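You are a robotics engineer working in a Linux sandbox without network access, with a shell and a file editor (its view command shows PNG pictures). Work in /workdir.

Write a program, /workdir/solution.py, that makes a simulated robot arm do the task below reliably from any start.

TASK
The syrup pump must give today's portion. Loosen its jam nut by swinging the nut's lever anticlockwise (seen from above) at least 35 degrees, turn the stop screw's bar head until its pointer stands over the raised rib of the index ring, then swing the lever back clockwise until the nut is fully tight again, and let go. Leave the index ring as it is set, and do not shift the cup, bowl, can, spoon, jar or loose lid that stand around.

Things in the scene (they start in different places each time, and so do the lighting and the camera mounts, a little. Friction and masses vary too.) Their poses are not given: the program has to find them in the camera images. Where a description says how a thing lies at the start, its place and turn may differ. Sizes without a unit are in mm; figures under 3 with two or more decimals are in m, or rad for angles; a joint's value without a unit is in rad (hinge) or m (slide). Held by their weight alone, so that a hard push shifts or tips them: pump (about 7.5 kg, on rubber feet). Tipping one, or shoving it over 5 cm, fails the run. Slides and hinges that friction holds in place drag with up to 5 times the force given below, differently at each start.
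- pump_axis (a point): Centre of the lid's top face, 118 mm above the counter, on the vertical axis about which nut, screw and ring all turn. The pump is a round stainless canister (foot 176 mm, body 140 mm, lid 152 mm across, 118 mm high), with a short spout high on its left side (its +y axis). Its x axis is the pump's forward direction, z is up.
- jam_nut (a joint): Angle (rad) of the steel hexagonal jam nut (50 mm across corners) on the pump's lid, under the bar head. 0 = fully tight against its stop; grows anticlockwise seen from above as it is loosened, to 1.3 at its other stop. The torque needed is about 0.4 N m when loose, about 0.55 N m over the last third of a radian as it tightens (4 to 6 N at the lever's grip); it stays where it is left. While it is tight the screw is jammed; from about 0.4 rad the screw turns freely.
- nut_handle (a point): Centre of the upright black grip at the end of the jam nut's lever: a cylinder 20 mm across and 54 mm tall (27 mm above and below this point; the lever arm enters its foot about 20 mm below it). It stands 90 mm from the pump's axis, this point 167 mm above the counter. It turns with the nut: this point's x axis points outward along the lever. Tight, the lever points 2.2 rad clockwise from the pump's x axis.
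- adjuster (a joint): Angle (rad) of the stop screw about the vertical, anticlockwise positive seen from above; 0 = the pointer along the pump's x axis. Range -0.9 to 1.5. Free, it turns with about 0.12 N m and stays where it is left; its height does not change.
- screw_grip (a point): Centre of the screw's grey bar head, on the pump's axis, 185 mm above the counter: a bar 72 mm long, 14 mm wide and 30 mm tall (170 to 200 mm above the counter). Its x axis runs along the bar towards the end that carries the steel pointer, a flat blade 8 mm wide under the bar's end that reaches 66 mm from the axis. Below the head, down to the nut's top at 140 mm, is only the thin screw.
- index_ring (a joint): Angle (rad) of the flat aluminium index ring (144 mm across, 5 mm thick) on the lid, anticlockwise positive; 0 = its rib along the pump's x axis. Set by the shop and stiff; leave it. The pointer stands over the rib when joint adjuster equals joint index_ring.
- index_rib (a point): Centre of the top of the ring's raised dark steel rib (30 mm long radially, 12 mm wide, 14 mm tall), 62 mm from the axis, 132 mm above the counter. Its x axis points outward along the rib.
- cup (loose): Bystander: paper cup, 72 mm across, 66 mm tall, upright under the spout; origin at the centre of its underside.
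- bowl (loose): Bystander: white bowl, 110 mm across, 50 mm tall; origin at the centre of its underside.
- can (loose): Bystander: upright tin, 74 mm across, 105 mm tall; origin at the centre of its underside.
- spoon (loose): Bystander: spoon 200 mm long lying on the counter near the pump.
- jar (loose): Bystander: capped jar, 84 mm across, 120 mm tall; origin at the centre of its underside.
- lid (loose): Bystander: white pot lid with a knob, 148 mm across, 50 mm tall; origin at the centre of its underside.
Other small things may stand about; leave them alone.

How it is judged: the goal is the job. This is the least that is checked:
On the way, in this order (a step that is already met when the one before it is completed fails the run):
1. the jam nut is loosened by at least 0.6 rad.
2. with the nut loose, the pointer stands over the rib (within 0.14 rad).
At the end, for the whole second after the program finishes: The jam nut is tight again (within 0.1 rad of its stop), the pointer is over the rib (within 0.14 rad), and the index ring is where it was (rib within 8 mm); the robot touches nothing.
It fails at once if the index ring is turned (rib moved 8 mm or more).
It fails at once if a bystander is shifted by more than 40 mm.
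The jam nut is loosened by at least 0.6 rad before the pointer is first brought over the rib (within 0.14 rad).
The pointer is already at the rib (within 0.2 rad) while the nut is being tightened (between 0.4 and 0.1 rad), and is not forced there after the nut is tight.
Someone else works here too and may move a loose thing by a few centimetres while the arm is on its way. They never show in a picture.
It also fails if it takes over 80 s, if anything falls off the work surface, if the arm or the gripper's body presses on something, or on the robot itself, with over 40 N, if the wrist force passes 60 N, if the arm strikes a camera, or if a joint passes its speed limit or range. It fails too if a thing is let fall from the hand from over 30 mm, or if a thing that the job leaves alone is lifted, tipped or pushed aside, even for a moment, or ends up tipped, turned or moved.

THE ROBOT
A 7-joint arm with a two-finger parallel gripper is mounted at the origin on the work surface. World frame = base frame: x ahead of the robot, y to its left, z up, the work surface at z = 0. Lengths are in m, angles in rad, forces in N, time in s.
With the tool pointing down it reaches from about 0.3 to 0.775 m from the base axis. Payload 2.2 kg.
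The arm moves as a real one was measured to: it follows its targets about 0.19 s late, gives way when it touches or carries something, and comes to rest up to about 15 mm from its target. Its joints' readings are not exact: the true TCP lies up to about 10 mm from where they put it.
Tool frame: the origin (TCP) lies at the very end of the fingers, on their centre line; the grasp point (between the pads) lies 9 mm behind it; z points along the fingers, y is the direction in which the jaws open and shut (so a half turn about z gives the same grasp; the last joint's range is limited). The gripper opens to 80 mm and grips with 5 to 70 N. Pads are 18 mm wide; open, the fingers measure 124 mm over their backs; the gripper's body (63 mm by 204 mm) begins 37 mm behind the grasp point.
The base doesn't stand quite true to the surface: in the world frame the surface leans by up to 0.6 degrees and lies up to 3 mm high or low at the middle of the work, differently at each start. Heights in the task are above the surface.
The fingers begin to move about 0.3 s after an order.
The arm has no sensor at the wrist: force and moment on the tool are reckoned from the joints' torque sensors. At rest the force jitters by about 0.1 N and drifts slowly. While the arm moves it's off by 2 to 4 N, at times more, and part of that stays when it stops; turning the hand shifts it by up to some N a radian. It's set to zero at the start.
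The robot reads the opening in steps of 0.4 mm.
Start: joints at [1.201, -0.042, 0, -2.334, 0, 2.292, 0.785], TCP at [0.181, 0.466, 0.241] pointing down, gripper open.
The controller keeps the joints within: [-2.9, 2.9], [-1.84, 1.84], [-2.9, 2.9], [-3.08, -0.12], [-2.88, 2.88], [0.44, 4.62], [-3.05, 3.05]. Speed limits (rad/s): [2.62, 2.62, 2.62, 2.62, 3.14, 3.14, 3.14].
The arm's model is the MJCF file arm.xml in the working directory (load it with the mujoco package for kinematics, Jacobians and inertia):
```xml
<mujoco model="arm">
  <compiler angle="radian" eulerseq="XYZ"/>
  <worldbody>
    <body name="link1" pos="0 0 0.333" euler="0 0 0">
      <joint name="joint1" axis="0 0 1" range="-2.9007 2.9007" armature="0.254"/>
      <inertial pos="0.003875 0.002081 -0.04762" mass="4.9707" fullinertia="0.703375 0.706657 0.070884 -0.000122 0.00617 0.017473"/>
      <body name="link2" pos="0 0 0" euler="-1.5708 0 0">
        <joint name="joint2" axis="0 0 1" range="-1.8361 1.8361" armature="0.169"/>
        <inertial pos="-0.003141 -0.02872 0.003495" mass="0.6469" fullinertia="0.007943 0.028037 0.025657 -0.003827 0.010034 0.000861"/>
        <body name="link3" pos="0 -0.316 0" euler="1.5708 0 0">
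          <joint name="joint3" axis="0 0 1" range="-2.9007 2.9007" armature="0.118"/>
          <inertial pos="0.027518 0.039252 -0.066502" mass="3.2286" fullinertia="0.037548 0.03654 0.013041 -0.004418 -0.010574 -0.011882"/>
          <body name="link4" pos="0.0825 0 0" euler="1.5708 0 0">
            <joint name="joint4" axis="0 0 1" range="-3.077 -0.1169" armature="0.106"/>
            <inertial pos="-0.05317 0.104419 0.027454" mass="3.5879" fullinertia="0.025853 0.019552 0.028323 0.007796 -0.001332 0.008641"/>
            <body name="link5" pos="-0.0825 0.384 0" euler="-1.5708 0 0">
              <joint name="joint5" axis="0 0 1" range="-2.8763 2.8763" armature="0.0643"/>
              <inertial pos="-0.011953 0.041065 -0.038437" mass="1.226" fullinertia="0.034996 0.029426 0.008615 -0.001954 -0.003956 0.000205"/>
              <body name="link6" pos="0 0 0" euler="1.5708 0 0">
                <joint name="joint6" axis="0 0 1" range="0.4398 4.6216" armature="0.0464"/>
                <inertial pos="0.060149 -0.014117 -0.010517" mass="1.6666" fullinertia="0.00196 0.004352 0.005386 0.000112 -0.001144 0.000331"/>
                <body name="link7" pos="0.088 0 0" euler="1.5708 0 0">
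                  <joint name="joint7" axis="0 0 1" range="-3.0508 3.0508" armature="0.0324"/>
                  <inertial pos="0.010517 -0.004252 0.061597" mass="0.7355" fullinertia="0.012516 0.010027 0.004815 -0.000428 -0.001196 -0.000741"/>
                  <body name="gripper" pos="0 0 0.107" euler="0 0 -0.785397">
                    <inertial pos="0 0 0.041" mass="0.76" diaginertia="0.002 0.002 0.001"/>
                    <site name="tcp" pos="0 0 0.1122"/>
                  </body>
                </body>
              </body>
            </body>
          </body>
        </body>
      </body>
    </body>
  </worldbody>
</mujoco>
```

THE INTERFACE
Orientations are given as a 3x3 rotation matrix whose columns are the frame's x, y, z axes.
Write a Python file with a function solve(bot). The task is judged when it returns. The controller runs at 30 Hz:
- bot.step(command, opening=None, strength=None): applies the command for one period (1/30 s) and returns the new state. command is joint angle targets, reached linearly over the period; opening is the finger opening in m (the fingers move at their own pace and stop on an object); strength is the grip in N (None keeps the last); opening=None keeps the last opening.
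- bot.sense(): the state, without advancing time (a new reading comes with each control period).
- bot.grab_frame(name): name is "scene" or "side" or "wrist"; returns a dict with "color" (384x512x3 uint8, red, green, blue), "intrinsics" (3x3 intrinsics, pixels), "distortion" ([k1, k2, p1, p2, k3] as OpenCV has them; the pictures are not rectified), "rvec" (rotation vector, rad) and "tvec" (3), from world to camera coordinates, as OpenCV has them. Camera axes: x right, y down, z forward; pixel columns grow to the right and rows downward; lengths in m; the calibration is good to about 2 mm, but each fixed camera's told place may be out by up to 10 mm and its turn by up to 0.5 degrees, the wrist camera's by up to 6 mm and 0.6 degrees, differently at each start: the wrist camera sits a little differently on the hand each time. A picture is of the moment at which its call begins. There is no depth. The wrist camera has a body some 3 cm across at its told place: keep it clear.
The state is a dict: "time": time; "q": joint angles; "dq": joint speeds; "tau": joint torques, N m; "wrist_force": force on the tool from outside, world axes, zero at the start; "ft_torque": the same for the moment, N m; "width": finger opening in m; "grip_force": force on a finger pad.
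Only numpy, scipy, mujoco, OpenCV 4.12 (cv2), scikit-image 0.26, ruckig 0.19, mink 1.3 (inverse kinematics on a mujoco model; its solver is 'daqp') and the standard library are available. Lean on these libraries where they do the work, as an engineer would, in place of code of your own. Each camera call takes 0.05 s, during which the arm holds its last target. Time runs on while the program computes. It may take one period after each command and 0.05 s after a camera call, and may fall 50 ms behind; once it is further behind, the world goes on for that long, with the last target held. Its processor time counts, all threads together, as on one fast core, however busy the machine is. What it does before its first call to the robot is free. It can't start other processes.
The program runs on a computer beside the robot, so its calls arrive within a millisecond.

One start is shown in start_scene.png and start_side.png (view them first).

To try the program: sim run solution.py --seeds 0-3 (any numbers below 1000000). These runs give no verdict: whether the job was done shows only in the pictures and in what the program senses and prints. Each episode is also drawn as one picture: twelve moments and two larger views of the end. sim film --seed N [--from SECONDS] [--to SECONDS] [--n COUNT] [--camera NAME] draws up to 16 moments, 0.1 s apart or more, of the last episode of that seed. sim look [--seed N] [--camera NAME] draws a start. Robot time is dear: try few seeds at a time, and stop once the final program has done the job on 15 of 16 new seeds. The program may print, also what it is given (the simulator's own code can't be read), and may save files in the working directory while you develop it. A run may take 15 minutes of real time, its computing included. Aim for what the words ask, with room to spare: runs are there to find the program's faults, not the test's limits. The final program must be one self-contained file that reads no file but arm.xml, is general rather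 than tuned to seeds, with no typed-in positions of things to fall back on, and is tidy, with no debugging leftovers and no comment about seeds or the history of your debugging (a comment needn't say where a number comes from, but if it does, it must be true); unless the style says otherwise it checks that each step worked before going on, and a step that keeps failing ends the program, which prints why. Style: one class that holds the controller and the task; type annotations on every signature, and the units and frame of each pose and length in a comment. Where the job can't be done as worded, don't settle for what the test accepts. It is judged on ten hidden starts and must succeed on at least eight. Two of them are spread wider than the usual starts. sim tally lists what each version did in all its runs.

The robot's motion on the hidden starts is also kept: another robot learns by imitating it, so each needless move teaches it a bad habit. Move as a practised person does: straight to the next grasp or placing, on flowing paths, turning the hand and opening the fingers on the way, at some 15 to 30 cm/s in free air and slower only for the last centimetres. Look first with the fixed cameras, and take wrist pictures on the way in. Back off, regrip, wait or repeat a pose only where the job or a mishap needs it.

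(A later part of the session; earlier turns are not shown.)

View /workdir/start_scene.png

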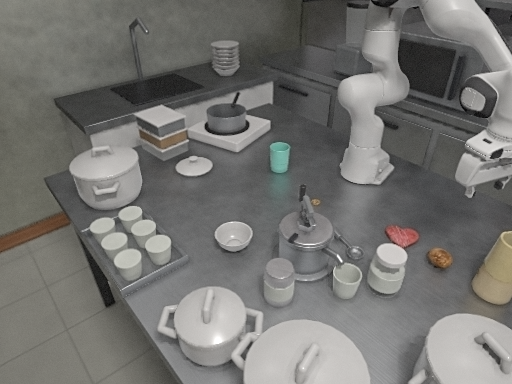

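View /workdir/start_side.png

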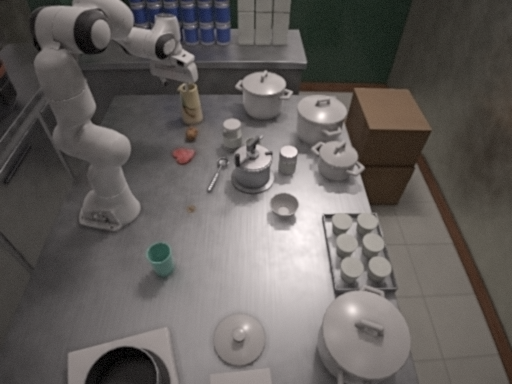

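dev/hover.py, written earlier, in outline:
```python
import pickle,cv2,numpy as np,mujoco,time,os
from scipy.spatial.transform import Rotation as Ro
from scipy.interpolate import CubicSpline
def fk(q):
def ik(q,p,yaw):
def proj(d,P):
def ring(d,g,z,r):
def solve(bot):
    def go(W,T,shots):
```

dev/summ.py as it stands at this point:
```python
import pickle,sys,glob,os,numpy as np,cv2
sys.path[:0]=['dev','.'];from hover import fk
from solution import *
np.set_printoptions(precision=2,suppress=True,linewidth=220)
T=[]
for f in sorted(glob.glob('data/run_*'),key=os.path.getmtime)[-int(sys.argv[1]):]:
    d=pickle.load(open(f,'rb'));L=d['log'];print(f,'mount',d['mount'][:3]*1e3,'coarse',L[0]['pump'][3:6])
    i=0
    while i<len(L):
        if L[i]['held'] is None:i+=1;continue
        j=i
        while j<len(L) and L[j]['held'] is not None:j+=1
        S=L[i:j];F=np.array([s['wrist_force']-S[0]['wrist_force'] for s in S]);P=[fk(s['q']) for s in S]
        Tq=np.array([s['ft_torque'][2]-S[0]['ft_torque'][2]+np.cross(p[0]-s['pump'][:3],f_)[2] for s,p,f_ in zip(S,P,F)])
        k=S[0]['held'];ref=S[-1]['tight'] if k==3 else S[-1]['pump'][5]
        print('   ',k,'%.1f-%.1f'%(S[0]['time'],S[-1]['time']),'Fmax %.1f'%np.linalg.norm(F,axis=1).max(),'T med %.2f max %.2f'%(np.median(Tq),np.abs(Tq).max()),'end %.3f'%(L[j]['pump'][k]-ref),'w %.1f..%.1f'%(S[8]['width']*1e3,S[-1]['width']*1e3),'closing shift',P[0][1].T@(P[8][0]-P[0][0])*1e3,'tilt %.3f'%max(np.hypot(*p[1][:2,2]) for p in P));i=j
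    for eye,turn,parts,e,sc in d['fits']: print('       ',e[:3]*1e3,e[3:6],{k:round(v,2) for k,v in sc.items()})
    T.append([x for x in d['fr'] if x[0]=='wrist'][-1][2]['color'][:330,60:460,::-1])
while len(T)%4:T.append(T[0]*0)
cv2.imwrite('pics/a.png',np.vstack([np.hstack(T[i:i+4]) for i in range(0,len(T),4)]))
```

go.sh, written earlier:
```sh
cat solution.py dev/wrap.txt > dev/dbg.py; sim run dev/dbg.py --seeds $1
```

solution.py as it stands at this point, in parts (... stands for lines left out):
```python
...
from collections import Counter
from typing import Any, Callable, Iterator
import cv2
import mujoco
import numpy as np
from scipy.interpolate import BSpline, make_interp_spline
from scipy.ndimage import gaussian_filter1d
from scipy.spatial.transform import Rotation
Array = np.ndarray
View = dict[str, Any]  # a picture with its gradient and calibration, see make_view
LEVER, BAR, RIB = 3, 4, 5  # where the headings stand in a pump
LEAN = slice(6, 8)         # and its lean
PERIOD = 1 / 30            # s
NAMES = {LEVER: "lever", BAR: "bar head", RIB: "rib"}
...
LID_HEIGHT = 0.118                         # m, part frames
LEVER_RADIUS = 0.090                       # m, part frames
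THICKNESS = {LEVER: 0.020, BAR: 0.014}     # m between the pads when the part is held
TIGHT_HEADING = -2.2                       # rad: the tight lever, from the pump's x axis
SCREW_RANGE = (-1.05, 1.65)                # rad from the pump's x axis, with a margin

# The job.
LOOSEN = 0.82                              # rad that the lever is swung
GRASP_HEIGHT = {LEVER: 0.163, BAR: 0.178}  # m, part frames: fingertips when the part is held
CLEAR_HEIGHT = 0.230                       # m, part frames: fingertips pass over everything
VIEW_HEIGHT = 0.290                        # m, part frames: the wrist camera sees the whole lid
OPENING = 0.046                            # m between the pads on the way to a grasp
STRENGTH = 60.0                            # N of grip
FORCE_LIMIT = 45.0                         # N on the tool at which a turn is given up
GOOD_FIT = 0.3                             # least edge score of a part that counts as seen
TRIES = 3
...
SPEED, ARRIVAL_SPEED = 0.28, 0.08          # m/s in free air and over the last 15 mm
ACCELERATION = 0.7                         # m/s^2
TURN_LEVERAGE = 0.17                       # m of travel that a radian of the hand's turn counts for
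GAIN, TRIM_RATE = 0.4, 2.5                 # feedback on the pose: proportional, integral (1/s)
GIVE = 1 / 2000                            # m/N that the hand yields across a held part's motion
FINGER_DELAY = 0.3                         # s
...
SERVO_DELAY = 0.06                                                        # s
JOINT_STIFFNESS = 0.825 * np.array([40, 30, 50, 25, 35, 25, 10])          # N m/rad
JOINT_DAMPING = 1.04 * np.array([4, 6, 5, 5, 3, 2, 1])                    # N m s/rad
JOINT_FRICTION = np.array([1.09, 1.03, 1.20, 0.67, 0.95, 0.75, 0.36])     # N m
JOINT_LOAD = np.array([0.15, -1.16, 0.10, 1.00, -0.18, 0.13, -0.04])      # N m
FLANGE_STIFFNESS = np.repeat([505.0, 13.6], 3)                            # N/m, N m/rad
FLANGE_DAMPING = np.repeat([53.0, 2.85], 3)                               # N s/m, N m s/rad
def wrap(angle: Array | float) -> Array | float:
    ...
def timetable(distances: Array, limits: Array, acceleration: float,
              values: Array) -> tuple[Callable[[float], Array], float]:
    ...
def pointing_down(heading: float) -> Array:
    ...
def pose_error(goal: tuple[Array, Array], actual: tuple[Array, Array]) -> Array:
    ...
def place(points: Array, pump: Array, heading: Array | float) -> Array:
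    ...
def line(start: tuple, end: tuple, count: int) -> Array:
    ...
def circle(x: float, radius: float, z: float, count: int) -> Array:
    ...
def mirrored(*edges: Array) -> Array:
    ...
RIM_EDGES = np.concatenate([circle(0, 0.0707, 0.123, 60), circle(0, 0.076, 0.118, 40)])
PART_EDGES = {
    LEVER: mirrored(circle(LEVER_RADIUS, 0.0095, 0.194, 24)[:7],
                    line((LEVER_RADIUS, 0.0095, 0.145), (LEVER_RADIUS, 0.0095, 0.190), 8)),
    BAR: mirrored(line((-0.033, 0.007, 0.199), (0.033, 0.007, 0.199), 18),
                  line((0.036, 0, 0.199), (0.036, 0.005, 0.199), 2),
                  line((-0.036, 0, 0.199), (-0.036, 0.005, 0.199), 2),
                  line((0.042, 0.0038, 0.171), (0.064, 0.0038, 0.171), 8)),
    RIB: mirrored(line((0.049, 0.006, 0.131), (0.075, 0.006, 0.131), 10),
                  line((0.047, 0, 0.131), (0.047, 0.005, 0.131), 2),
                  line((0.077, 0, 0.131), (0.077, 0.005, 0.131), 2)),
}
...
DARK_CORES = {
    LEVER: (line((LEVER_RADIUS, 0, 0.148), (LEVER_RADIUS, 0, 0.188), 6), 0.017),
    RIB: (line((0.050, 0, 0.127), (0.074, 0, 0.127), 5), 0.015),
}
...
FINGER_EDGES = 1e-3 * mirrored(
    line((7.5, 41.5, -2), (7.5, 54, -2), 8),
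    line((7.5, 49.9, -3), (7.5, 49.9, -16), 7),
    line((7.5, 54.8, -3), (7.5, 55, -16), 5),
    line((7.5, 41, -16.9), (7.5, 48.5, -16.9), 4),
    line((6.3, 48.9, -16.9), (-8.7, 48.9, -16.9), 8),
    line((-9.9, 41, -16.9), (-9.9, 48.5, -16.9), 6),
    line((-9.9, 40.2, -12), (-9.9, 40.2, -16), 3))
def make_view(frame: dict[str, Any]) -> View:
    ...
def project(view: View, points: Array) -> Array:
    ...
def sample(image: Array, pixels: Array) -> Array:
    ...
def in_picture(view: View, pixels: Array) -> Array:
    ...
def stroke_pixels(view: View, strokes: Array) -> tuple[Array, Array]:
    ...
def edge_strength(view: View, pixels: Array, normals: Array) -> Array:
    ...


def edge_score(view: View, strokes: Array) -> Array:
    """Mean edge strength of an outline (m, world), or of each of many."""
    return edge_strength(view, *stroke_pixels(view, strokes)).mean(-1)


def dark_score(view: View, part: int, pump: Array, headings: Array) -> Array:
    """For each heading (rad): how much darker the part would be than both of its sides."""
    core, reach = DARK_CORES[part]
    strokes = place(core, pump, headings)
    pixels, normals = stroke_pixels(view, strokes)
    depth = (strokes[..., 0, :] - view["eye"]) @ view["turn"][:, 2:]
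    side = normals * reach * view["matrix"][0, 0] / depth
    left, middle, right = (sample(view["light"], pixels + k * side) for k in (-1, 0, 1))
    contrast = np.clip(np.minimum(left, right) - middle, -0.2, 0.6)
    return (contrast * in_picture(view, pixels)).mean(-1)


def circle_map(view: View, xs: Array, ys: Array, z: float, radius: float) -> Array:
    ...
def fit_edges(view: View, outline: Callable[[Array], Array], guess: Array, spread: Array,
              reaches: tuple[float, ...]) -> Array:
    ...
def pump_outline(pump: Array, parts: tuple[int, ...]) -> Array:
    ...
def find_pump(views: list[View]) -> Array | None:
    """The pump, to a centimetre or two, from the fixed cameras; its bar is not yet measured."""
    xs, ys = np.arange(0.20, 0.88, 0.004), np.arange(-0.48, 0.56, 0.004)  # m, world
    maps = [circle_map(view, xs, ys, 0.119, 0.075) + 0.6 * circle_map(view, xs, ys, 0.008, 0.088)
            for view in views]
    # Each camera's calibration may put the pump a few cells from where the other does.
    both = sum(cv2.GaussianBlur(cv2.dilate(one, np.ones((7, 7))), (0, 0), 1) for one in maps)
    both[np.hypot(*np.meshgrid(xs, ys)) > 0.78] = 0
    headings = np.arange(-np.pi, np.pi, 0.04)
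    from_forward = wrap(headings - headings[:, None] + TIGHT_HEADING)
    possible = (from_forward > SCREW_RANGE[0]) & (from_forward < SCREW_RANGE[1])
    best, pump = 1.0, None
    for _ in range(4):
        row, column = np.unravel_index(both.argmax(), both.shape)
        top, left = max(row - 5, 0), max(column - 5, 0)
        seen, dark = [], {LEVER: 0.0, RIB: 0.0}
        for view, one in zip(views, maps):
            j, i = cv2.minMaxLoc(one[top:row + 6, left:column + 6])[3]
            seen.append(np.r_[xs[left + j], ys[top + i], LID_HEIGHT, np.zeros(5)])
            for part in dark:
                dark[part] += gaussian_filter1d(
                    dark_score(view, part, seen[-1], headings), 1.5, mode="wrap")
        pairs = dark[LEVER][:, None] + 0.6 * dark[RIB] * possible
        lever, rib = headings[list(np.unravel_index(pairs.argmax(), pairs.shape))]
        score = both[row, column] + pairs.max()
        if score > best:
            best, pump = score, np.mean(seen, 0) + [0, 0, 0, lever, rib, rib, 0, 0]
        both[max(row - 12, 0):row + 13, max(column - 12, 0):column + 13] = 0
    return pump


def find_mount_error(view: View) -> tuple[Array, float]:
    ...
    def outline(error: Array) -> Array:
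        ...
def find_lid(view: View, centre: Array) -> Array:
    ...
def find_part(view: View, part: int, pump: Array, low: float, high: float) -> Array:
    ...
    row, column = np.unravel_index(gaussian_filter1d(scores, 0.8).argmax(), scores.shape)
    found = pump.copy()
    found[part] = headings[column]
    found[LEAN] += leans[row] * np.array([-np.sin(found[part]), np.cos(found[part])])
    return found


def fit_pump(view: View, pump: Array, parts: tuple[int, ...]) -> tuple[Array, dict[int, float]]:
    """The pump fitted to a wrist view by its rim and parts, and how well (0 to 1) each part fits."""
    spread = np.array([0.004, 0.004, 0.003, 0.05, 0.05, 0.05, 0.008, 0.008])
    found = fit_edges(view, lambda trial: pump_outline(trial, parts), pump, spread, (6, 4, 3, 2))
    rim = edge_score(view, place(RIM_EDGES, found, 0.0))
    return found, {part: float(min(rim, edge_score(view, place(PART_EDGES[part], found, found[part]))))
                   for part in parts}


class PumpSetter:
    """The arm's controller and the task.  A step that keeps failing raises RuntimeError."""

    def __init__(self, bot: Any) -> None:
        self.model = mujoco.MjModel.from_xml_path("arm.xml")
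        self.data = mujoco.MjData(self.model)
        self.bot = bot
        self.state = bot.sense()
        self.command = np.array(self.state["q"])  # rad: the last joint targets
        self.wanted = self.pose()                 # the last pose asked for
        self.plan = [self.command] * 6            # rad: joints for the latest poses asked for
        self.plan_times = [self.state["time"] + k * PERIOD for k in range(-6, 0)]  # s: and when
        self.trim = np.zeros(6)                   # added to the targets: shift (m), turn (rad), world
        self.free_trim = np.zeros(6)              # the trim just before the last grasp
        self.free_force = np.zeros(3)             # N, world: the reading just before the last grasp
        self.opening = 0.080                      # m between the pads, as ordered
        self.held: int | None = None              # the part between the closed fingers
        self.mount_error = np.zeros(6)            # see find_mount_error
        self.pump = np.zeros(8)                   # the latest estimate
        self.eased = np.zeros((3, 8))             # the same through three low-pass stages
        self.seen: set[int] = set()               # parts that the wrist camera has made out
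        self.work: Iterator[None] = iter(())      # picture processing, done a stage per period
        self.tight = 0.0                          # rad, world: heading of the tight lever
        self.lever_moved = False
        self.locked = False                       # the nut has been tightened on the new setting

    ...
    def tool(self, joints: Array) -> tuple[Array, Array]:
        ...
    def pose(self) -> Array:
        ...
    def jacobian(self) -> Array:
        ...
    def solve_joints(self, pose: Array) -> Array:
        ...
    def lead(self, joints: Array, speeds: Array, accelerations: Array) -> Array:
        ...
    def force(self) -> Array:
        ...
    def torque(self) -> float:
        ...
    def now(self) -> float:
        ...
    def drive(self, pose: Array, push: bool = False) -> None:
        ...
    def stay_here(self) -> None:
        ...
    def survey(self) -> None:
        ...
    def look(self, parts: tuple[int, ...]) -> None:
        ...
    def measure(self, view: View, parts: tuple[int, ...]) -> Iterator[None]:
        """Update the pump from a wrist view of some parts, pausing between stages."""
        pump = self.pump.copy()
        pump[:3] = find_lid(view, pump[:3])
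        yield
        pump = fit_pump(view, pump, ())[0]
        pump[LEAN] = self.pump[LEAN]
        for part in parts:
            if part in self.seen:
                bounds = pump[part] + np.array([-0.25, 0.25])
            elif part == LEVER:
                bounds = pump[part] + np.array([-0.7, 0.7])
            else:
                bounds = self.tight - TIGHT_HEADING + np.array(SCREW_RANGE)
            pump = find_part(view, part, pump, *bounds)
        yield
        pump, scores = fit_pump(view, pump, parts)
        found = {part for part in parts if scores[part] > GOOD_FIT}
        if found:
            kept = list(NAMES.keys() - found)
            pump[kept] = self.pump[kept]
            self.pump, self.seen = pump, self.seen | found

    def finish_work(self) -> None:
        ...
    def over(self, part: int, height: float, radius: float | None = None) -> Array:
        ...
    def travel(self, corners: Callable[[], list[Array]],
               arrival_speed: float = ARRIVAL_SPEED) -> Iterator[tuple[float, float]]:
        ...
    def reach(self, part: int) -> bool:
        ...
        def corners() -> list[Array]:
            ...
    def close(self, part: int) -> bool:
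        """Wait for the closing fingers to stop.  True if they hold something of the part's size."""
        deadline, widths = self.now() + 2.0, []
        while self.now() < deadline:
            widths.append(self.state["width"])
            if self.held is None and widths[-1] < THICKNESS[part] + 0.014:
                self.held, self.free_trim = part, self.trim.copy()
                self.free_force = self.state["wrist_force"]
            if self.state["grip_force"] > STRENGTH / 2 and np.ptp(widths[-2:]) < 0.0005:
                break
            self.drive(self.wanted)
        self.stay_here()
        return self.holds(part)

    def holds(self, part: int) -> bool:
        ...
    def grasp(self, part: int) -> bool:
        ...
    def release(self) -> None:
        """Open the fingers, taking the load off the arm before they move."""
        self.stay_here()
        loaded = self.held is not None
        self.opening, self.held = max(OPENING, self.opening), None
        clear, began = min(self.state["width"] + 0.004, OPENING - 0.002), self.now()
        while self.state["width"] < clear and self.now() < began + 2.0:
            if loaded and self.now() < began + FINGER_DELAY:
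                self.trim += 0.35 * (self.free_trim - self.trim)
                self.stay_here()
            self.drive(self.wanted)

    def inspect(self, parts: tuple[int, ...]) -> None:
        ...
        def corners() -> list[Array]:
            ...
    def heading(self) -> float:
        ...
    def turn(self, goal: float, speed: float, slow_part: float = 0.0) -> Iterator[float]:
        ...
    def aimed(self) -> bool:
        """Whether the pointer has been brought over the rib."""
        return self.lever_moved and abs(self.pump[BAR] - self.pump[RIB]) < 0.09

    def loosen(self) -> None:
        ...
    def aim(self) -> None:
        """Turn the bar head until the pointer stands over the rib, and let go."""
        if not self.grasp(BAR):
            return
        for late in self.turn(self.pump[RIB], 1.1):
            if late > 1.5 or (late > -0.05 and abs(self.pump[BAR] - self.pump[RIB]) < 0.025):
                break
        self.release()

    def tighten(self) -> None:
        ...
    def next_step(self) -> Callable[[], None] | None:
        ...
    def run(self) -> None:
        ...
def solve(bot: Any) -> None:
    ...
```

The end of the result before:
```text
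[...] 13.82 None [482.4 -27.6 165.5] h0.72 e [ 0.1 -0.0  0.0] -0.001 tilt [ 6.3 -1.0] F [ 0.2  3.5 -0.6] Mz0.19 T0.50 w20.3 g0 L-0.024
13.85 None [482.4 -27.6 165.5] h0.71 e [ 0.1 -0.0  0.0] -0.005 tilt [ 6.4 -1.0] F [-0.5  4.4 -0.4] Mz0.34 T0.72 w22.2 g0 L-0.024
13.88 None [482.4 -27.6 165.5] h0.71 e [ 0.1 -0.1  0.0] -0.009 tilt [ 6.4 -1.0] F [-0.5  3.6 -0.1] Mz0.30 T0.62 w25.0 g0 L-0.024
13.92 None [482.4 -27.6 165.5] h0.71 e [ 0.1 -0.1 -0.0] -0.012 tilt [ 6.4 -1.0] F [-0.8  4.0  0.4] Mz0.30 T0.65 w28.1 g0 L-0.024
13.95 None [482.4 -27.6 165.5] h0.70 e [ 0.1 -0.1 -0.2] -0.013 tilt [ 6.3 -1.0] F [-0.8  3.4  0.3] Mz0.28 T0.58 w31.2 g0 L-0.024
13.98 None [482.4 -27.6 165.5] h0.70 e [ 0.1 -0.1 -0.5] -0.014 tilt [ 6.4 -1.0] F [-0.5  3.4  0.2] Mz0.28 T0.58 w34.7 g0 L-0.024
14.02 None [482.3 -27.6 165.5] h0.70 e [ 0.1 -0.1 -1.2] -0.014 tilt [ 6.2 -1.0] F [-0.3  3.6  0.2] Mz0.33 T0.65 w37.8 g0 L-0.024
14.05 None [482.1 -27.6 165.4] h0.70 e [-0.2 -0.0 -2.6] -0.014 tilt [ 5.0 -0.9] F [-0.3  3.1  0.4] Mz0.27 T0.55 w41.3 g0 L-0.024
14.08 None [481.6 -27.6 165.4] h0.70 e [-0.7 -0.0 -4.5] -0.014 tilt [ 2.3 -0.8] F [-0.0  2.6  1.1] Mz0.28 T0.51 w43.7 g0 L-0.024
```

```bash
cd /workdir; cat > dev/cl.py <<'E'
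import pickle,sys,glob,os,numpy as np
sys.path[:0]=['dev','.'];from hover import fk
for f in sorted(glob.glob('data/run_*'),key=os.path.getmtime)[-int(sys.argv[1]):]:
    L=pickle.load(open(f,'rb'))['log']
    for i in range(1,len(L)):
        if L[i]['grip_force']>50 and L[i-1]['grip_force']<=50 and L[i]['op']==0 and L[i]['held']==4:
            p,R=fk(L[i+3]['q'])
            print(f[9:-4],'z%.0f'%((p[2]-L[i]['pump'][2]+.118)*1e3),' '.join('[%.0f g%.0f F%.0f y%.1f]'%(s['width']*1e3,s['grip_force'],R[:,1]@(s['wrist_force']-L[i-8]['wrist_force']),1e3*R[:,1]@(fk(s['q'])[0]-p)) for s in L[i-6:i+2]))
E
python dev/cl.py 11; sim film --seed 7 --from 6.9 --to 7.3 --n 4 --camera wrist
```

```text
0.516_-0.018 z178 [34 g0 F0 y-0.2] [30 g0 F0 y-0.2] [27 g0 F0 y-0.2] [24 g1 F2 y-0.1] [20 g0 F0 y0.5] [17 g2 F-2 y0.7] [14 g60 F-4 y0.2] [14 g60 F-2 y-0.0]
0.570_0.136 z178 [34 g0 F-0 y-0.1] [30 g0 F0 y-0.1] [27 g0 F0 y-0.1] [24 g0 F1 y-0.1] [20 g0 F1 y-0.1] [17 g0 F1 y-0.1] [14 g60 F2 y-0.0] [14 g60 F2 y0.0]
0.498_0.160 z177 [34 g0 F-1 y-0.3] [30 g0 F-1 y-0.2] [27 g0 F-1 y-0.2] [24 g0 F-1 y-0.2] [20 g0 F-1 y-0.1] [17 g0 F-1 y-0.1] [14 g60 F-1 y-0.0] [14 g60 F-2 y-0.0]
0.586_0.072 z178 [34 g0 F-0 y-1.3] [30 g0 F0 y-1.4] [27 g1 F1 y-1.3] [24 g1 F1 y-1.0] [20 g0 F-0 y-0.6] [17 g0 F-0 y-0.4] [14 g60 F-0 y-0.1] [14 g60 F-0 y0.0]
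0.494_0.094 z178 [34 g0 F-1 y-0.8] [30 g0 F-1 y-0.8] [27 g1 F-0 y-0.8] [24 g34 F1 y-0.2] [21 g2 F-2 y1.2] [17 g11 F-15 y1.7] [14 g60 F4 y-0.1] [14 g60 F-2 y-0.0]
0.550_0.038 z178 [34 g0 F-0 y-0.5] [30 g0 F-0 y-0.5] [27 g0 F-0 y-0.5] [24 g36 F4 y-0.3] [21 g0 F0 y0.9] [17 g7 F-12 y1.4] [14 g60 F-0 y0.0] [14 g60 F-1 y-0.0]
0.540_0.080 z178 [34 g0 F0 y-1.1] [30 g0 F0 y-1.1] [27 g1 F2 y-1.1] [24 g1 F2 y-0.8] [20 g0 F-0 y-0.4] [17 g0 F0 y-0.2] [14 g60 F1 y-0.0] [14 g60 F1 y0.0]
0.502_0.130 z177 [34 g0 F0 y-0.7] [30 g0 F0 y-0.7] [27 g0 F0 y-0.7] [24 g0 F0 y-0.7] [20 g0 F0 y-0.7] [17 g0 F1 y-0.7] [14 g60 F-1 y-0.1] [14 g60 F-2 y0.1]
0.468_0.100 z177 [34 g0 F1 y0.3] [30 g0 F1 y0.3] [27 g0 F1 y0.3] [24 g0 F1 y0.3] [20 g0 F1 y0.4] [17 g1 F-0 y0.5] [14 g60 F-4 y0.1] [14 g60 F-3 y-0.0]
0.582_0.090 z178 [34 g0 F-0 y-0.7] [30 g0 F-1 y-0.7] [27 g0 F-1 y-0.7] [24 g1 F2 y-0.5] [20 g0 F1 y-0.0] [17 g0 F-0 y0.2] [14 g60 F-4 y0.1] [14 g60 F-4 y-0.0]
0.524_0.042 z178 [34 g0 F-0 y-1.1] [30 g0 F-1 y-1.1] [27 g0 F-0 y-1.1] [24 g0 F-0 y-1.1] [20 g0 F0 y-1.1] [17 g4 F5 y-1.0] [14 g60 F-3 y0.1] [14 g60 F0 y0.1]
picture: /workdir/pics/part_0_7.png
```

View /workdir/pics/part_0_7.png

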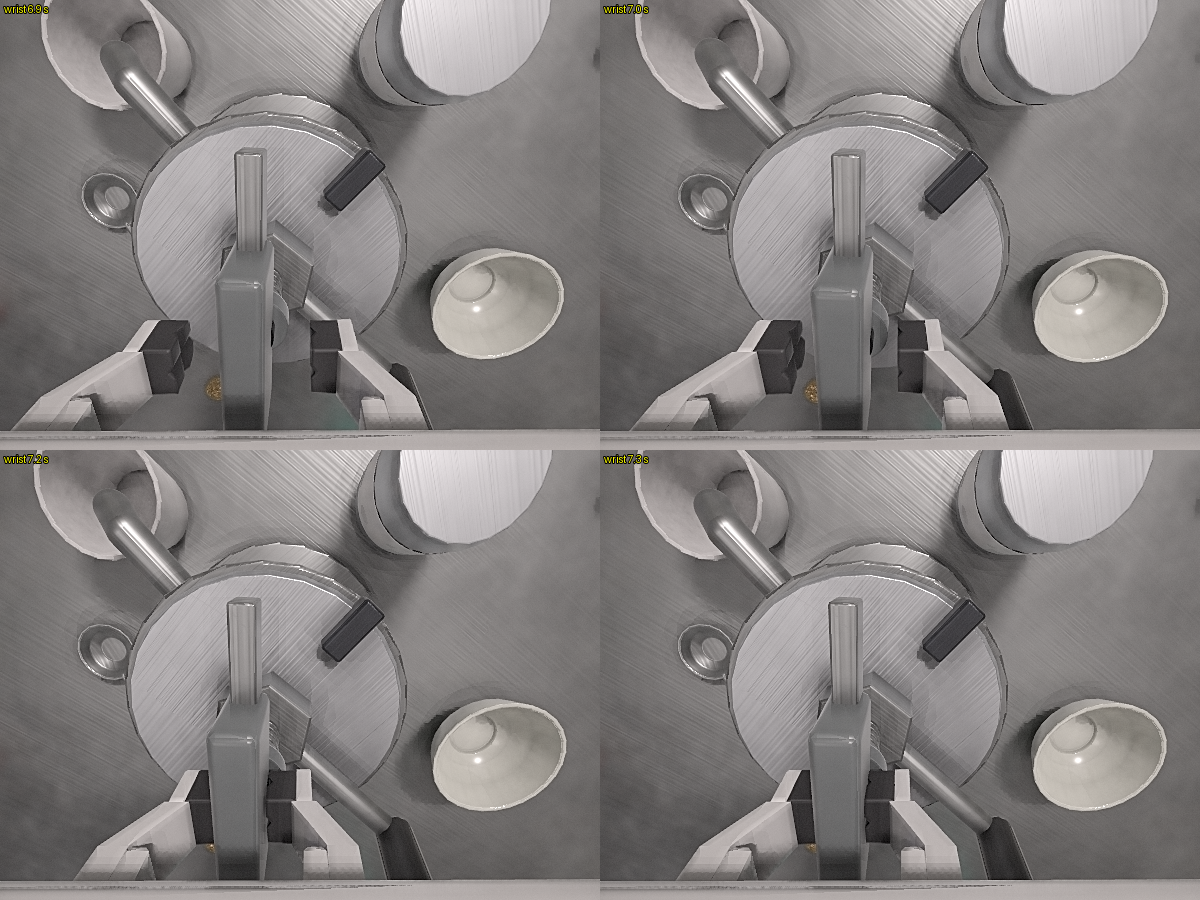

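```bash
cd /workdir; python - <<'E'
s=open('solution.py').read()
def rep(a,b):
    global s
    assert s.count(a)==1,a
    s=s.replace(a,b)
def between(a,b,new):
    global s
    i=s.index(a);j=s.index(b,i);s=s[:i]+new+s[j:]
rep("{LEVER: 0.163, BAR: 0.178}","{LEVER: 0.165, BAR: 0.182}")
rep("        self.free_trim = np.zeros(6)              # the trim just before the last grasp\n","")
rep('''                self.held, self.free_trim = part, self.trim.copy()
                self.free_force = self.state["wrist_force"]
''','''                self.held, self.free_force = part, self.state["wrist_force"]
''')
rep("self.trim += 0.35 * (self.free_trim - self.trim)","self.trim *= 0.65")
rep('''        for late in self.turn(self.pump[RIB], 1.1):
            if late > 1.5 or (late > -0.05 and abs(self.pump[BAR] - self.pump[RIB]) < 0.025):
                break
''','''        # Head a little beyond the rib, since friction holds the hand back.
        sense = np.sign(self.pump[RIB] - self.heading())
        for late in self.turn(self.pump[RIB] + 0.025 * sense, 1.1):
            if late > 1.5 or sense * (self.pump[RIB] - self.pump[BAR]) < 0.004:
                break
''')
rep("self.pump[RIB]) < 0.09","self.pump[RIB]) < 0.10")
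between("def fit_pump","class PumpSetter",'''def fit_pump(view: View, pump: Array, parts: tuple[int, ...]) -> Array:
    """The pump fitted closely to a wrist view by its rim and some of its parts."""
    spread = np.array([0.004, 0.004, 0.003, 0.05, 0.05, 0.05, 0.008, 0.008])  # m and rad
    return fit_edges(view, lambda trial: pump_outline(trial, parts), pump, spread, (6, 4, 3, 2))


def shows(view: View, pump: Array, part: int) -> bool:
    """Whether a wrist view bears out the lid's rim and a part of the pump."""
    if part in DARK_CORES and dark_score(view, part, pump, pump[part]) < 0.25:
        return False
    outlines = place(RIM_EDGES, pump, 0.0), place(PART_EDGES[part], pump, pump[part])
    return all(edge_score(view, outline) > GOOD_FIT for outline in outlines)


''')
rep("fit_pump(view, pump, ())[0]","fit_pump(view, pump, ())")
rep('''        pump, scores = fit_pump(view, pump, parts)
        found = {part for part in parts if scores[part] > GOOD_FIT}
''','''        pump = fit_pump(view, pump, parts)
        found = {part for part in parts if shows(view, pump, part)}
''')
rep("best, pump = 1.0, None","best, pump = 1.3, None")
rep("pump: Array, headings: Array) -> Array:","pump: Array, headings: Array | float) -> Array:")
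open('solution.py','w').write(s)
w=open('dev/wrap.txt').read()
w=w.replace("r[0].copy(),r[1]","r.copy(),{k:float(edge_score(view,place(PART_EDGES[k],r,r[k])))*(1 if shows(view,r,k) else -1) for k in parts}")
open('dev/wrap.txt','w').write(w)
E
sh dev/go.sh 6,7,20-25 | grep -v drawn; python dev/summ.py 8; python dev/cl.py 8
```

```text
seed 6: ran (16.13 s)
  peaks (forces smoothed over 0.04 s; joint_speed as a share of its limit): {'wrist_N': 7.22, 'joint_speed': 0.56}
  printed:
    Done in 3 steps: pointer -0.001 rad from the rib, lever +0.003 rad from tight.
    data/run_0.550_0.038.pkl
seed 7: ran (15.57 s)
  peaks (forces smoothed over 0.04 s; joint_speed as a share of its limit): {'wrist_N': 6.47, 'joint_speed': 0.56}
  printed:
    Done in 3 steps: pointer +0.006 rad from the rib, lever +0.003 rad from tight.
    data/run_0.492_0.096.pkl
seed 20: ran (16.63 s)
  peaks (forces smoothed over 0.04 s; joint_speed as a share of its limit): {'wrist_N': 7.74, 'joint_speed': 0.56}
  printed:
    Done in 3 steps: pointer +0.021 rad from the rib, lever +0.002 rad from tight.
    data/run_0.574_0.030.pkl
seed 21: ran (15.42 s, 0.06 s of it while the program computed)
  peaks (forces smoothed over 0.04 s; joint_speed as a share of its limit): {'wrist_N': 6.55, 'joint_speed': 0.56}
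  printed:
    Done in 3 steps: pointer -0.010 rad from the rib, lever +0.027 rad from tight.
    data/run_0.510_0.130.pkl
seed 22: ran (15.87 s)
  peaks (forces smoothed over 0.04 s; joint_speed as a share of its limit): {'wrist_N': 7.32, 'joint_speed': 0.56}
  printed:
    Done in 3 steps: pointer -0.002 rad from the rib, lever -0.008 rad from tight.
    data/run_0.456_-0.032.pkl
seed 23: ran (15.63 s)
  peaks (forces smoothed over 0.04 s; joint_speed as a share of its limit): {'wrist_N': 5.89, 'joint_speed': 0.56}
  printed:
    Done in 3 steps: pointer -0.027 rad from the rib, lever +0.004 rad from tight.
    data/run_0.498_0.190.pkl
seed 24: ran (16.47 s)
  peaks (forces smoothed over 0.04 s; joint_speed as a share of its limit): {'wrist_N': 8.33, 'joint_speed': 0.56}
  printed:
    Done in 3 steps: pointer +0.001 rad from the rib, lever -0.013 rad from tight.
    data/run_0.480_-0.100.pkl
seed 25: ran (16.57 s)
  peaks (forces smoothed over 0.04 s; joint_speed as a share of its limit): {'wrist_N': 8.24, 'joint_speed': 0.56}
  printed:
    Done in 3 steps: pointer -0.041 rad from the rib, lever +0.000 rad from tight.
    data/run_0.438_-0.126.pkl
8 run
data/run_0.492_0.096.pkl mount [-0.27  1.41  1.15] coarse [-2.54 -0.14 -0.14]
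    3 3.4-5.0 Fmax 5.5 T med -0.39 max 0.56 end 0.812 w 19.1..19.1 closing shift [-0.15 -0.11  0.14] tilt 0.003
    4 7.1-8.3 Fmax 7.2 T med 0.36 max 0.61 end -0.001 w 14.0..13.6 closing shift [-0.26  0.66 -0.05] tilt 0.000
    3 10.7-12.8 Fmax 9.4 T med 0.52 max 1.81 end -0.032 w 19.1..19.1 closing shift [ 0.   -0.2   0.02] tilt 0.003
        [501.87  77.46 120.13] [-2.47  0.59 -0.09] {4: 0.57, 5: 0.84, 3: 0.91}
        [500.05  77.72 119.25] [-2.47  0.62 -0.09] {4: 0.6, 5: 0.79, 3: 0.75}
        [499.37  77.79 118.84] [-1.66  0.6  -0.09] {4: 0.63, 5: 0.79}
        [499.18  77.94 119.16] [-1.65 -0.08 -0.09] {4: 0.71, 3: 0.81}
        [499.58  78.26 119.46] [-2.47 -0.08 -0.09] {4: 0.7, 3: 0.86}
data/run_0.550_0.038.pkl mount [-0.5  -2.09  4.09] coarse [-2.38  0.1   0.1 ]
    3 3.6-5.3 Fmax 5.1 T med -0.92 max 1.41 end 0.815 w 19.1..19.1 closing shift [-0.1  -0.09  0.1 ] tilt 0.003
    4 7.2-8.9 Fmax 9.3 T med 0.46 max 1.21 end 0.002 w 13.6..13.6 closing shift [-0.34  0.64 -0.09] tilt 0.001
    3 11.3-13.3 Fmax 10.6 T med 0.68 max 2.49 end -0.022 w 19.1..19.1 closing shift [-0.04 -0.27  0.04] tilt 0.006
        [547.23  35.05 120.43] [-2.32  1.01 -0.07] {4: 0.61, 5: 0.83, 3: 0.94}
        [545.87  35.28 119.58] [-2.32  1.02 -0.07] {4: 0.62, 5: 0.85, 3: 0.96}
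        [545.85  35.71 119.37] [-1.51  1.02 -0.07] {4: 0.71, 5: 0.92}
        [545.43  35.91 120.15] [-1.5  -0.07 -0.07] {4: 0.78, 3: 0.83}
        [545.93  36.08 119.96] [-2.32 -0.07 -0.07] {4: 0.73, 3: 0.95}
data/run_0.510_0.130.pkl mount [-2.25 -0.14  0.76] coarse [-2.62 -0.22 -0.22]
    3 3.4-5.0 Fmax 6.2 T med -0.84 max 1.26 end 0.812 w 19.1..19.1 closing shift [-0.12 -0.01  0.09] tilt 0.004
    4 7.0-8.3 Fmax 4.4 T med 0.05 max 0.28 end 0.002 w 13.6..13.6 closing shift [-0.23  0.59 -0.  ] tilt 0.000
    3 10.6-12.6 Fmax 9.3 T med 0.64 max 1.93 end -0.009 w 19.1..19.1 closing shift [ 0.   -0.18  0.01] tilt 0.003
        [516.01 123.44 119.43] [-2.61  0.59 -0.15] {4: 0.67, 5: 0.83, 3: 0.87}
        [513.87 124.04 118.24] [-2.62  0.63 -0.16] {4: 0.61, 5: 0.81, 3: 0.74}
        [513.03 125.01 118.6 ] [-1.81  0.59 -0.17] {4: 0.59, 5: 0.83}
        [512.25 125.21 118.77] [-1.78 -0.18 -0.17] {4: 0.73, 3: 0.57}
        [513.48 124.91 118.88] [-2.6  -0.18 -0.17] {4: 0.75, 3: 0.75}
data/run_0.574_0.030.pkl mount [-0.98 -0.53  2.04] coarse [-2.22 -0.22 -0.22]
    3 3.8-5.4 Fmax 4.8 T med -0.75 max 1.33 end 0.815 w 19.1..19.1 closing shift [-0.08 -0.1   0.1 ] tilt 0.002
    4 7.4-9.1 Fmax 6.4 T med 0.79 max 1.28 end 0.002 w 14.0..14.0 closing shift [-0.2   0.3  -0.06] tilt 0.001
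    3 11.7-13.8 Fmax 12.2 T med 0.69 max 2.20 end -0.024 w 19.1..19.1 closing shift [-0.01 -0.11  0.  ] tilt 0.012
        [571.92  23.54 118.33] [-2.17  0.93 -0.22] {4: 0.66, 5: 0.69, 3: 0.94}
        [570.47  24.33 118.25] [-2.17  0.95 -0.23] {4: 0.64, 5: 0.87, 3: 0.96}
        [570.78  24.76 118.13] [-1.36  0.94 -0.23] {4: 0.69, 5: 0.92}
        [570.51  25.17 118.77] [-1.36 -0.21 -0.23] {4: 0.72, 3: 0.79}
        [570.61  25.29 118.44] [-2.17 -0.21 -0.23] {4: 0.74, 3: 0.92}
data/run_0.456_-0.032.pkl mount [ 2.5  -0.98 -2.07] coarse [-2.1   0.42  0.42]
    3 3.7-5.4 Fmax 3.4 T med -0.21 max 0.44 end 0.806 w 19.1..19.1 closing shift [-0.04 -0.23  0.18] tilt 0.003
    4 7.4-8.6 Fmax 4.6 T med 0.31 max 0.69 end 0.003 w 14.0..13.6 closing shift [-0.14  0.07 -0.02] tilt 0.001
    3 10.9-13.1 Fmax 8.4 T med 0.27 max 1.36 end -0.031 w 19.1..19.1 closing shift [ 0.02 -0.03  0.01] tilt 0.011
        [459.26 -48.75 117.4 ] [-2.04  1.08  0.41] {4: 0.61, 5: 0.75, 3: 0.95}
        [457.81 -49.1  116.14] [-2.04  1.09  0.41] {4: 0.65, 5: 0.76, 3: 0.91}
        [456.77 -48.96 116.45] [-1.23  1.1   0.41] {4: 0.62, 5: 0.78}
        [456.65 -48.98 116.57] [-1.22  0.4   0.41] {4: 0.72, 3: 0.86}
        [457.15 -48.54 116.34] [-2.04  0.4   0.41] {4: 0.71, 3: 0.9}
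data/run_0.498_0.190.pkl mount [ 0.49 -0.59  4.63] coarse [-2.34 -0.14 -0.14]
    3 3.1-4.8 Fmax 4.7 T med -0.84 max 1.30 end 0.815 w 19.1..19.1 closing shift [-0.15 -0.08  0.13] tilt 0.003
    4 6.9-8.3 Fmax 4.4 T med 0.03 max 0.29 end 0.000 w 14.0..13.6 closing shift [-0.06  0.17  0.  ] tilt 0.000
    3 10.7-12.8 Fmax 12.9 T med 1.17 max 2.88 end -0.031 w 19.1..19.1 closing shift [-0.02 -0.12  0.01] tilt 0.004
        [509.71 177.5  119.97] [-2.31  0.67 -0.16] {4: 0.72, 5: 0.79, 3: 0.94}
        [508.29 177.94 118.87] [-2.31  0.69 -0.16] {4: 0.64, 5: 0.87, 3: 0.93}
        [507.91 178.76 119.26] [-1.51  0.68 -0.17] {4: 0.69, 5: 0.84}
        [507.55 178.81 119.26] [-1.5  -0.19 -0.17] {4: 0.64, 3: 0.81}
        [507.84 178.69 119.22] [-2.32 -0.19 -0.17] {4: 0.71, 3: 0.93}
data/run_0.480_-0.100.pkl mount [-4.65  4.12 -2.61] coarse [-2.26  0.02  0.02]
    3 4.0-5.6 Fmax 3.8 T med -0.60 max 1.06 end 0.807 w 19.1..19.1 closing shift [-0.05 -0.17  0.14] tilt 0.002
    4 7.6-9.1 Fmax 6.4 T med 0.49 max 0.73 end 0.003 w 13.6..13.6 closing shift [-0.08  0.03 -0.  ] tilt 0.001
    3 11.5-13.7 Fmax 10.5 T med 0.71 max 1.95 end -0.033 w 19.1..19.1 closing shift [ 0.05  0.07 -0.05] tilt 0.008
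        [ 471.81 -106.73  117.36] [-2.18  0.96  0.01] {4: 0.58, 5: 0.72, 3: 0.82}
        [ 470.51 -106.64  117.25] [-2.19  0.99  0.02] {4: 0.75, 5: 0.82, 3: 0.94}
        [ 470.42 -106.58  117.71] [-1.37  0.99  0.03] {4: 0.7, 5: 0.88}
        [ 470.08 -106.5   117.82] [-1.38  0.03  0.03] {4: 0.67, 3: 0.84}
        [ 470.54 -106.13  117.56] [-2.19  0.03  0.03] {4: 0.83, 3: 0.93}
data/run_0.438_-0.126.pkl mount [2.95 3.23 0.1 ] coarse [-2.42 -0.34 -0.34]
    3 4.0-5.7 Fmax 3.8 T med -0.28 max 0.61 end 0.804 w 19.1..19.1 closing shift [-0.03 -0.11  0.09] tilt 0.004
    4 7.7-9.2 Fmax 9.5 T med 0.39 max 0.52 end 0.003 w 13.6..13.6 closing shift [-0.21  0.47 -0.1 ] tilt 0.001
    3 11.8-13.8 Fmax 9.6 T med 0.39 max 1.53 end -0.015 w 19.1..19.1 closing shift [-0.01 -0.1   0.  ] tilt 0.011
        [ 434.71 -141.18  119.2 ] [-2.32  0.62 -0.32] {4: 0.7, 5: 0.65, 3: 0.7}
        [ 433.46 -140.51  119.61] [-2.33  0.64 -0.32] {4: 0.57, 5: 0.88, 3: 0.92}
        [ 432.82 -140.75  120.06] [-1.51  0.64 -0.32] {4: 0.66, 5: 0.81}
        [ 432.3  -140.49  120.04] [-1.5  -0.32 -0.32] {4: 0.61, 3: 0.74}
        [ 433.15 -140.12  119.21] [-2.32 -0.36 -0.32] {4: 0.65, 3: 0.84}
0.492_0.096 z181 [34 g0 F1 y-0.7] [30 g0 F1 y-0.7] [27 g0 F0 y-0.7] [24 g0 F1 y-0.7] [20 g0 F1 y-0.7] [17 g0 F1 y-0.6] [14 g59 F0 y-0.1] [14 g60 F-2 y0.1]
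0.550_0.038 z181 [34 g0 F0 y-0.7] [30 g0 F0 y-0.7] [27 g0 F1 y-0.7] [24 g0 F0 y-0.7] [20 g0 F1 y-0.6] [17 g0 F0 y-0.6] [14 g53 F4 y-0.1] [14 g60 F2 y0.0]
0.510_0.130 z182 [34 g0 F0 y-0.7] [30 g0 F0 y-0.7] [27 g0 F0 y-0.7] [24 g0 F0 y-0.7] [20 g0 F0 y-0.6] [17 g0 F1 y-0.5] [14 g55 F1 y-0.1] [14 g60 F-1 y0.1]
0.574_0.030 z182 [34 g0 F0 y-0.3] [30 g0 F-0 y-0.4] [27 g0 F0 y-0.4] [24 g0 F0 y-0.4] [20 g0 F0 y-0.3] [17 g0 F0 y-0.3] [14 g59 F1 y-0.1] [14 g60 F-0 y0.0]
0.456_-0.032 z181 [34 g0 F0 y-0.1] [30 g0 F0 y-0.1] [27 g0 F-0 y-0.1] [24 g0 F-0 y-0.1] [20 g0 F-0 y-0.1] [17 g0 F-0 y-0.1] [14 g55 F2 y-0.0] [14 g60 F2 y0.0]
0.498_0.190 z181 [34 g0 F-0 y-0.2] [30 g0 F0 y-0.2] [27 g0 F-0 y-0.2] [24 g0 F-0 y-0.2] [20 g0 F0 y-0.2] [17 g0 F0 y-0.1] [14 g58 F-1 y-0.0] [14 g60 F-1 y-0.0]
0.480_-0.100 z181 [34 g0 F0 y-0.0] [30 g0 F-0 y-0.0] [27 g0 F0 y-0.0] [24 g0 F0 y-0.0] [20 g0 F0 y-0.0] [17 g0 F0 y-0.0] [14 g52 F-0 y-0.0] [14 g60 F-1 y0.0]
0.438_-0.126 z181 [34 g0 F0 y-0.5] [30 g0 F-0 y-0.5] [27 g0 F0 y-0.5] [24 g0 F0 y-0.5] [20 g0 F1 y-0.5] [17 g0 F0 y-0.5] [14 g57 F5 y-0.2] [14 g66 F2 y0.0]
```

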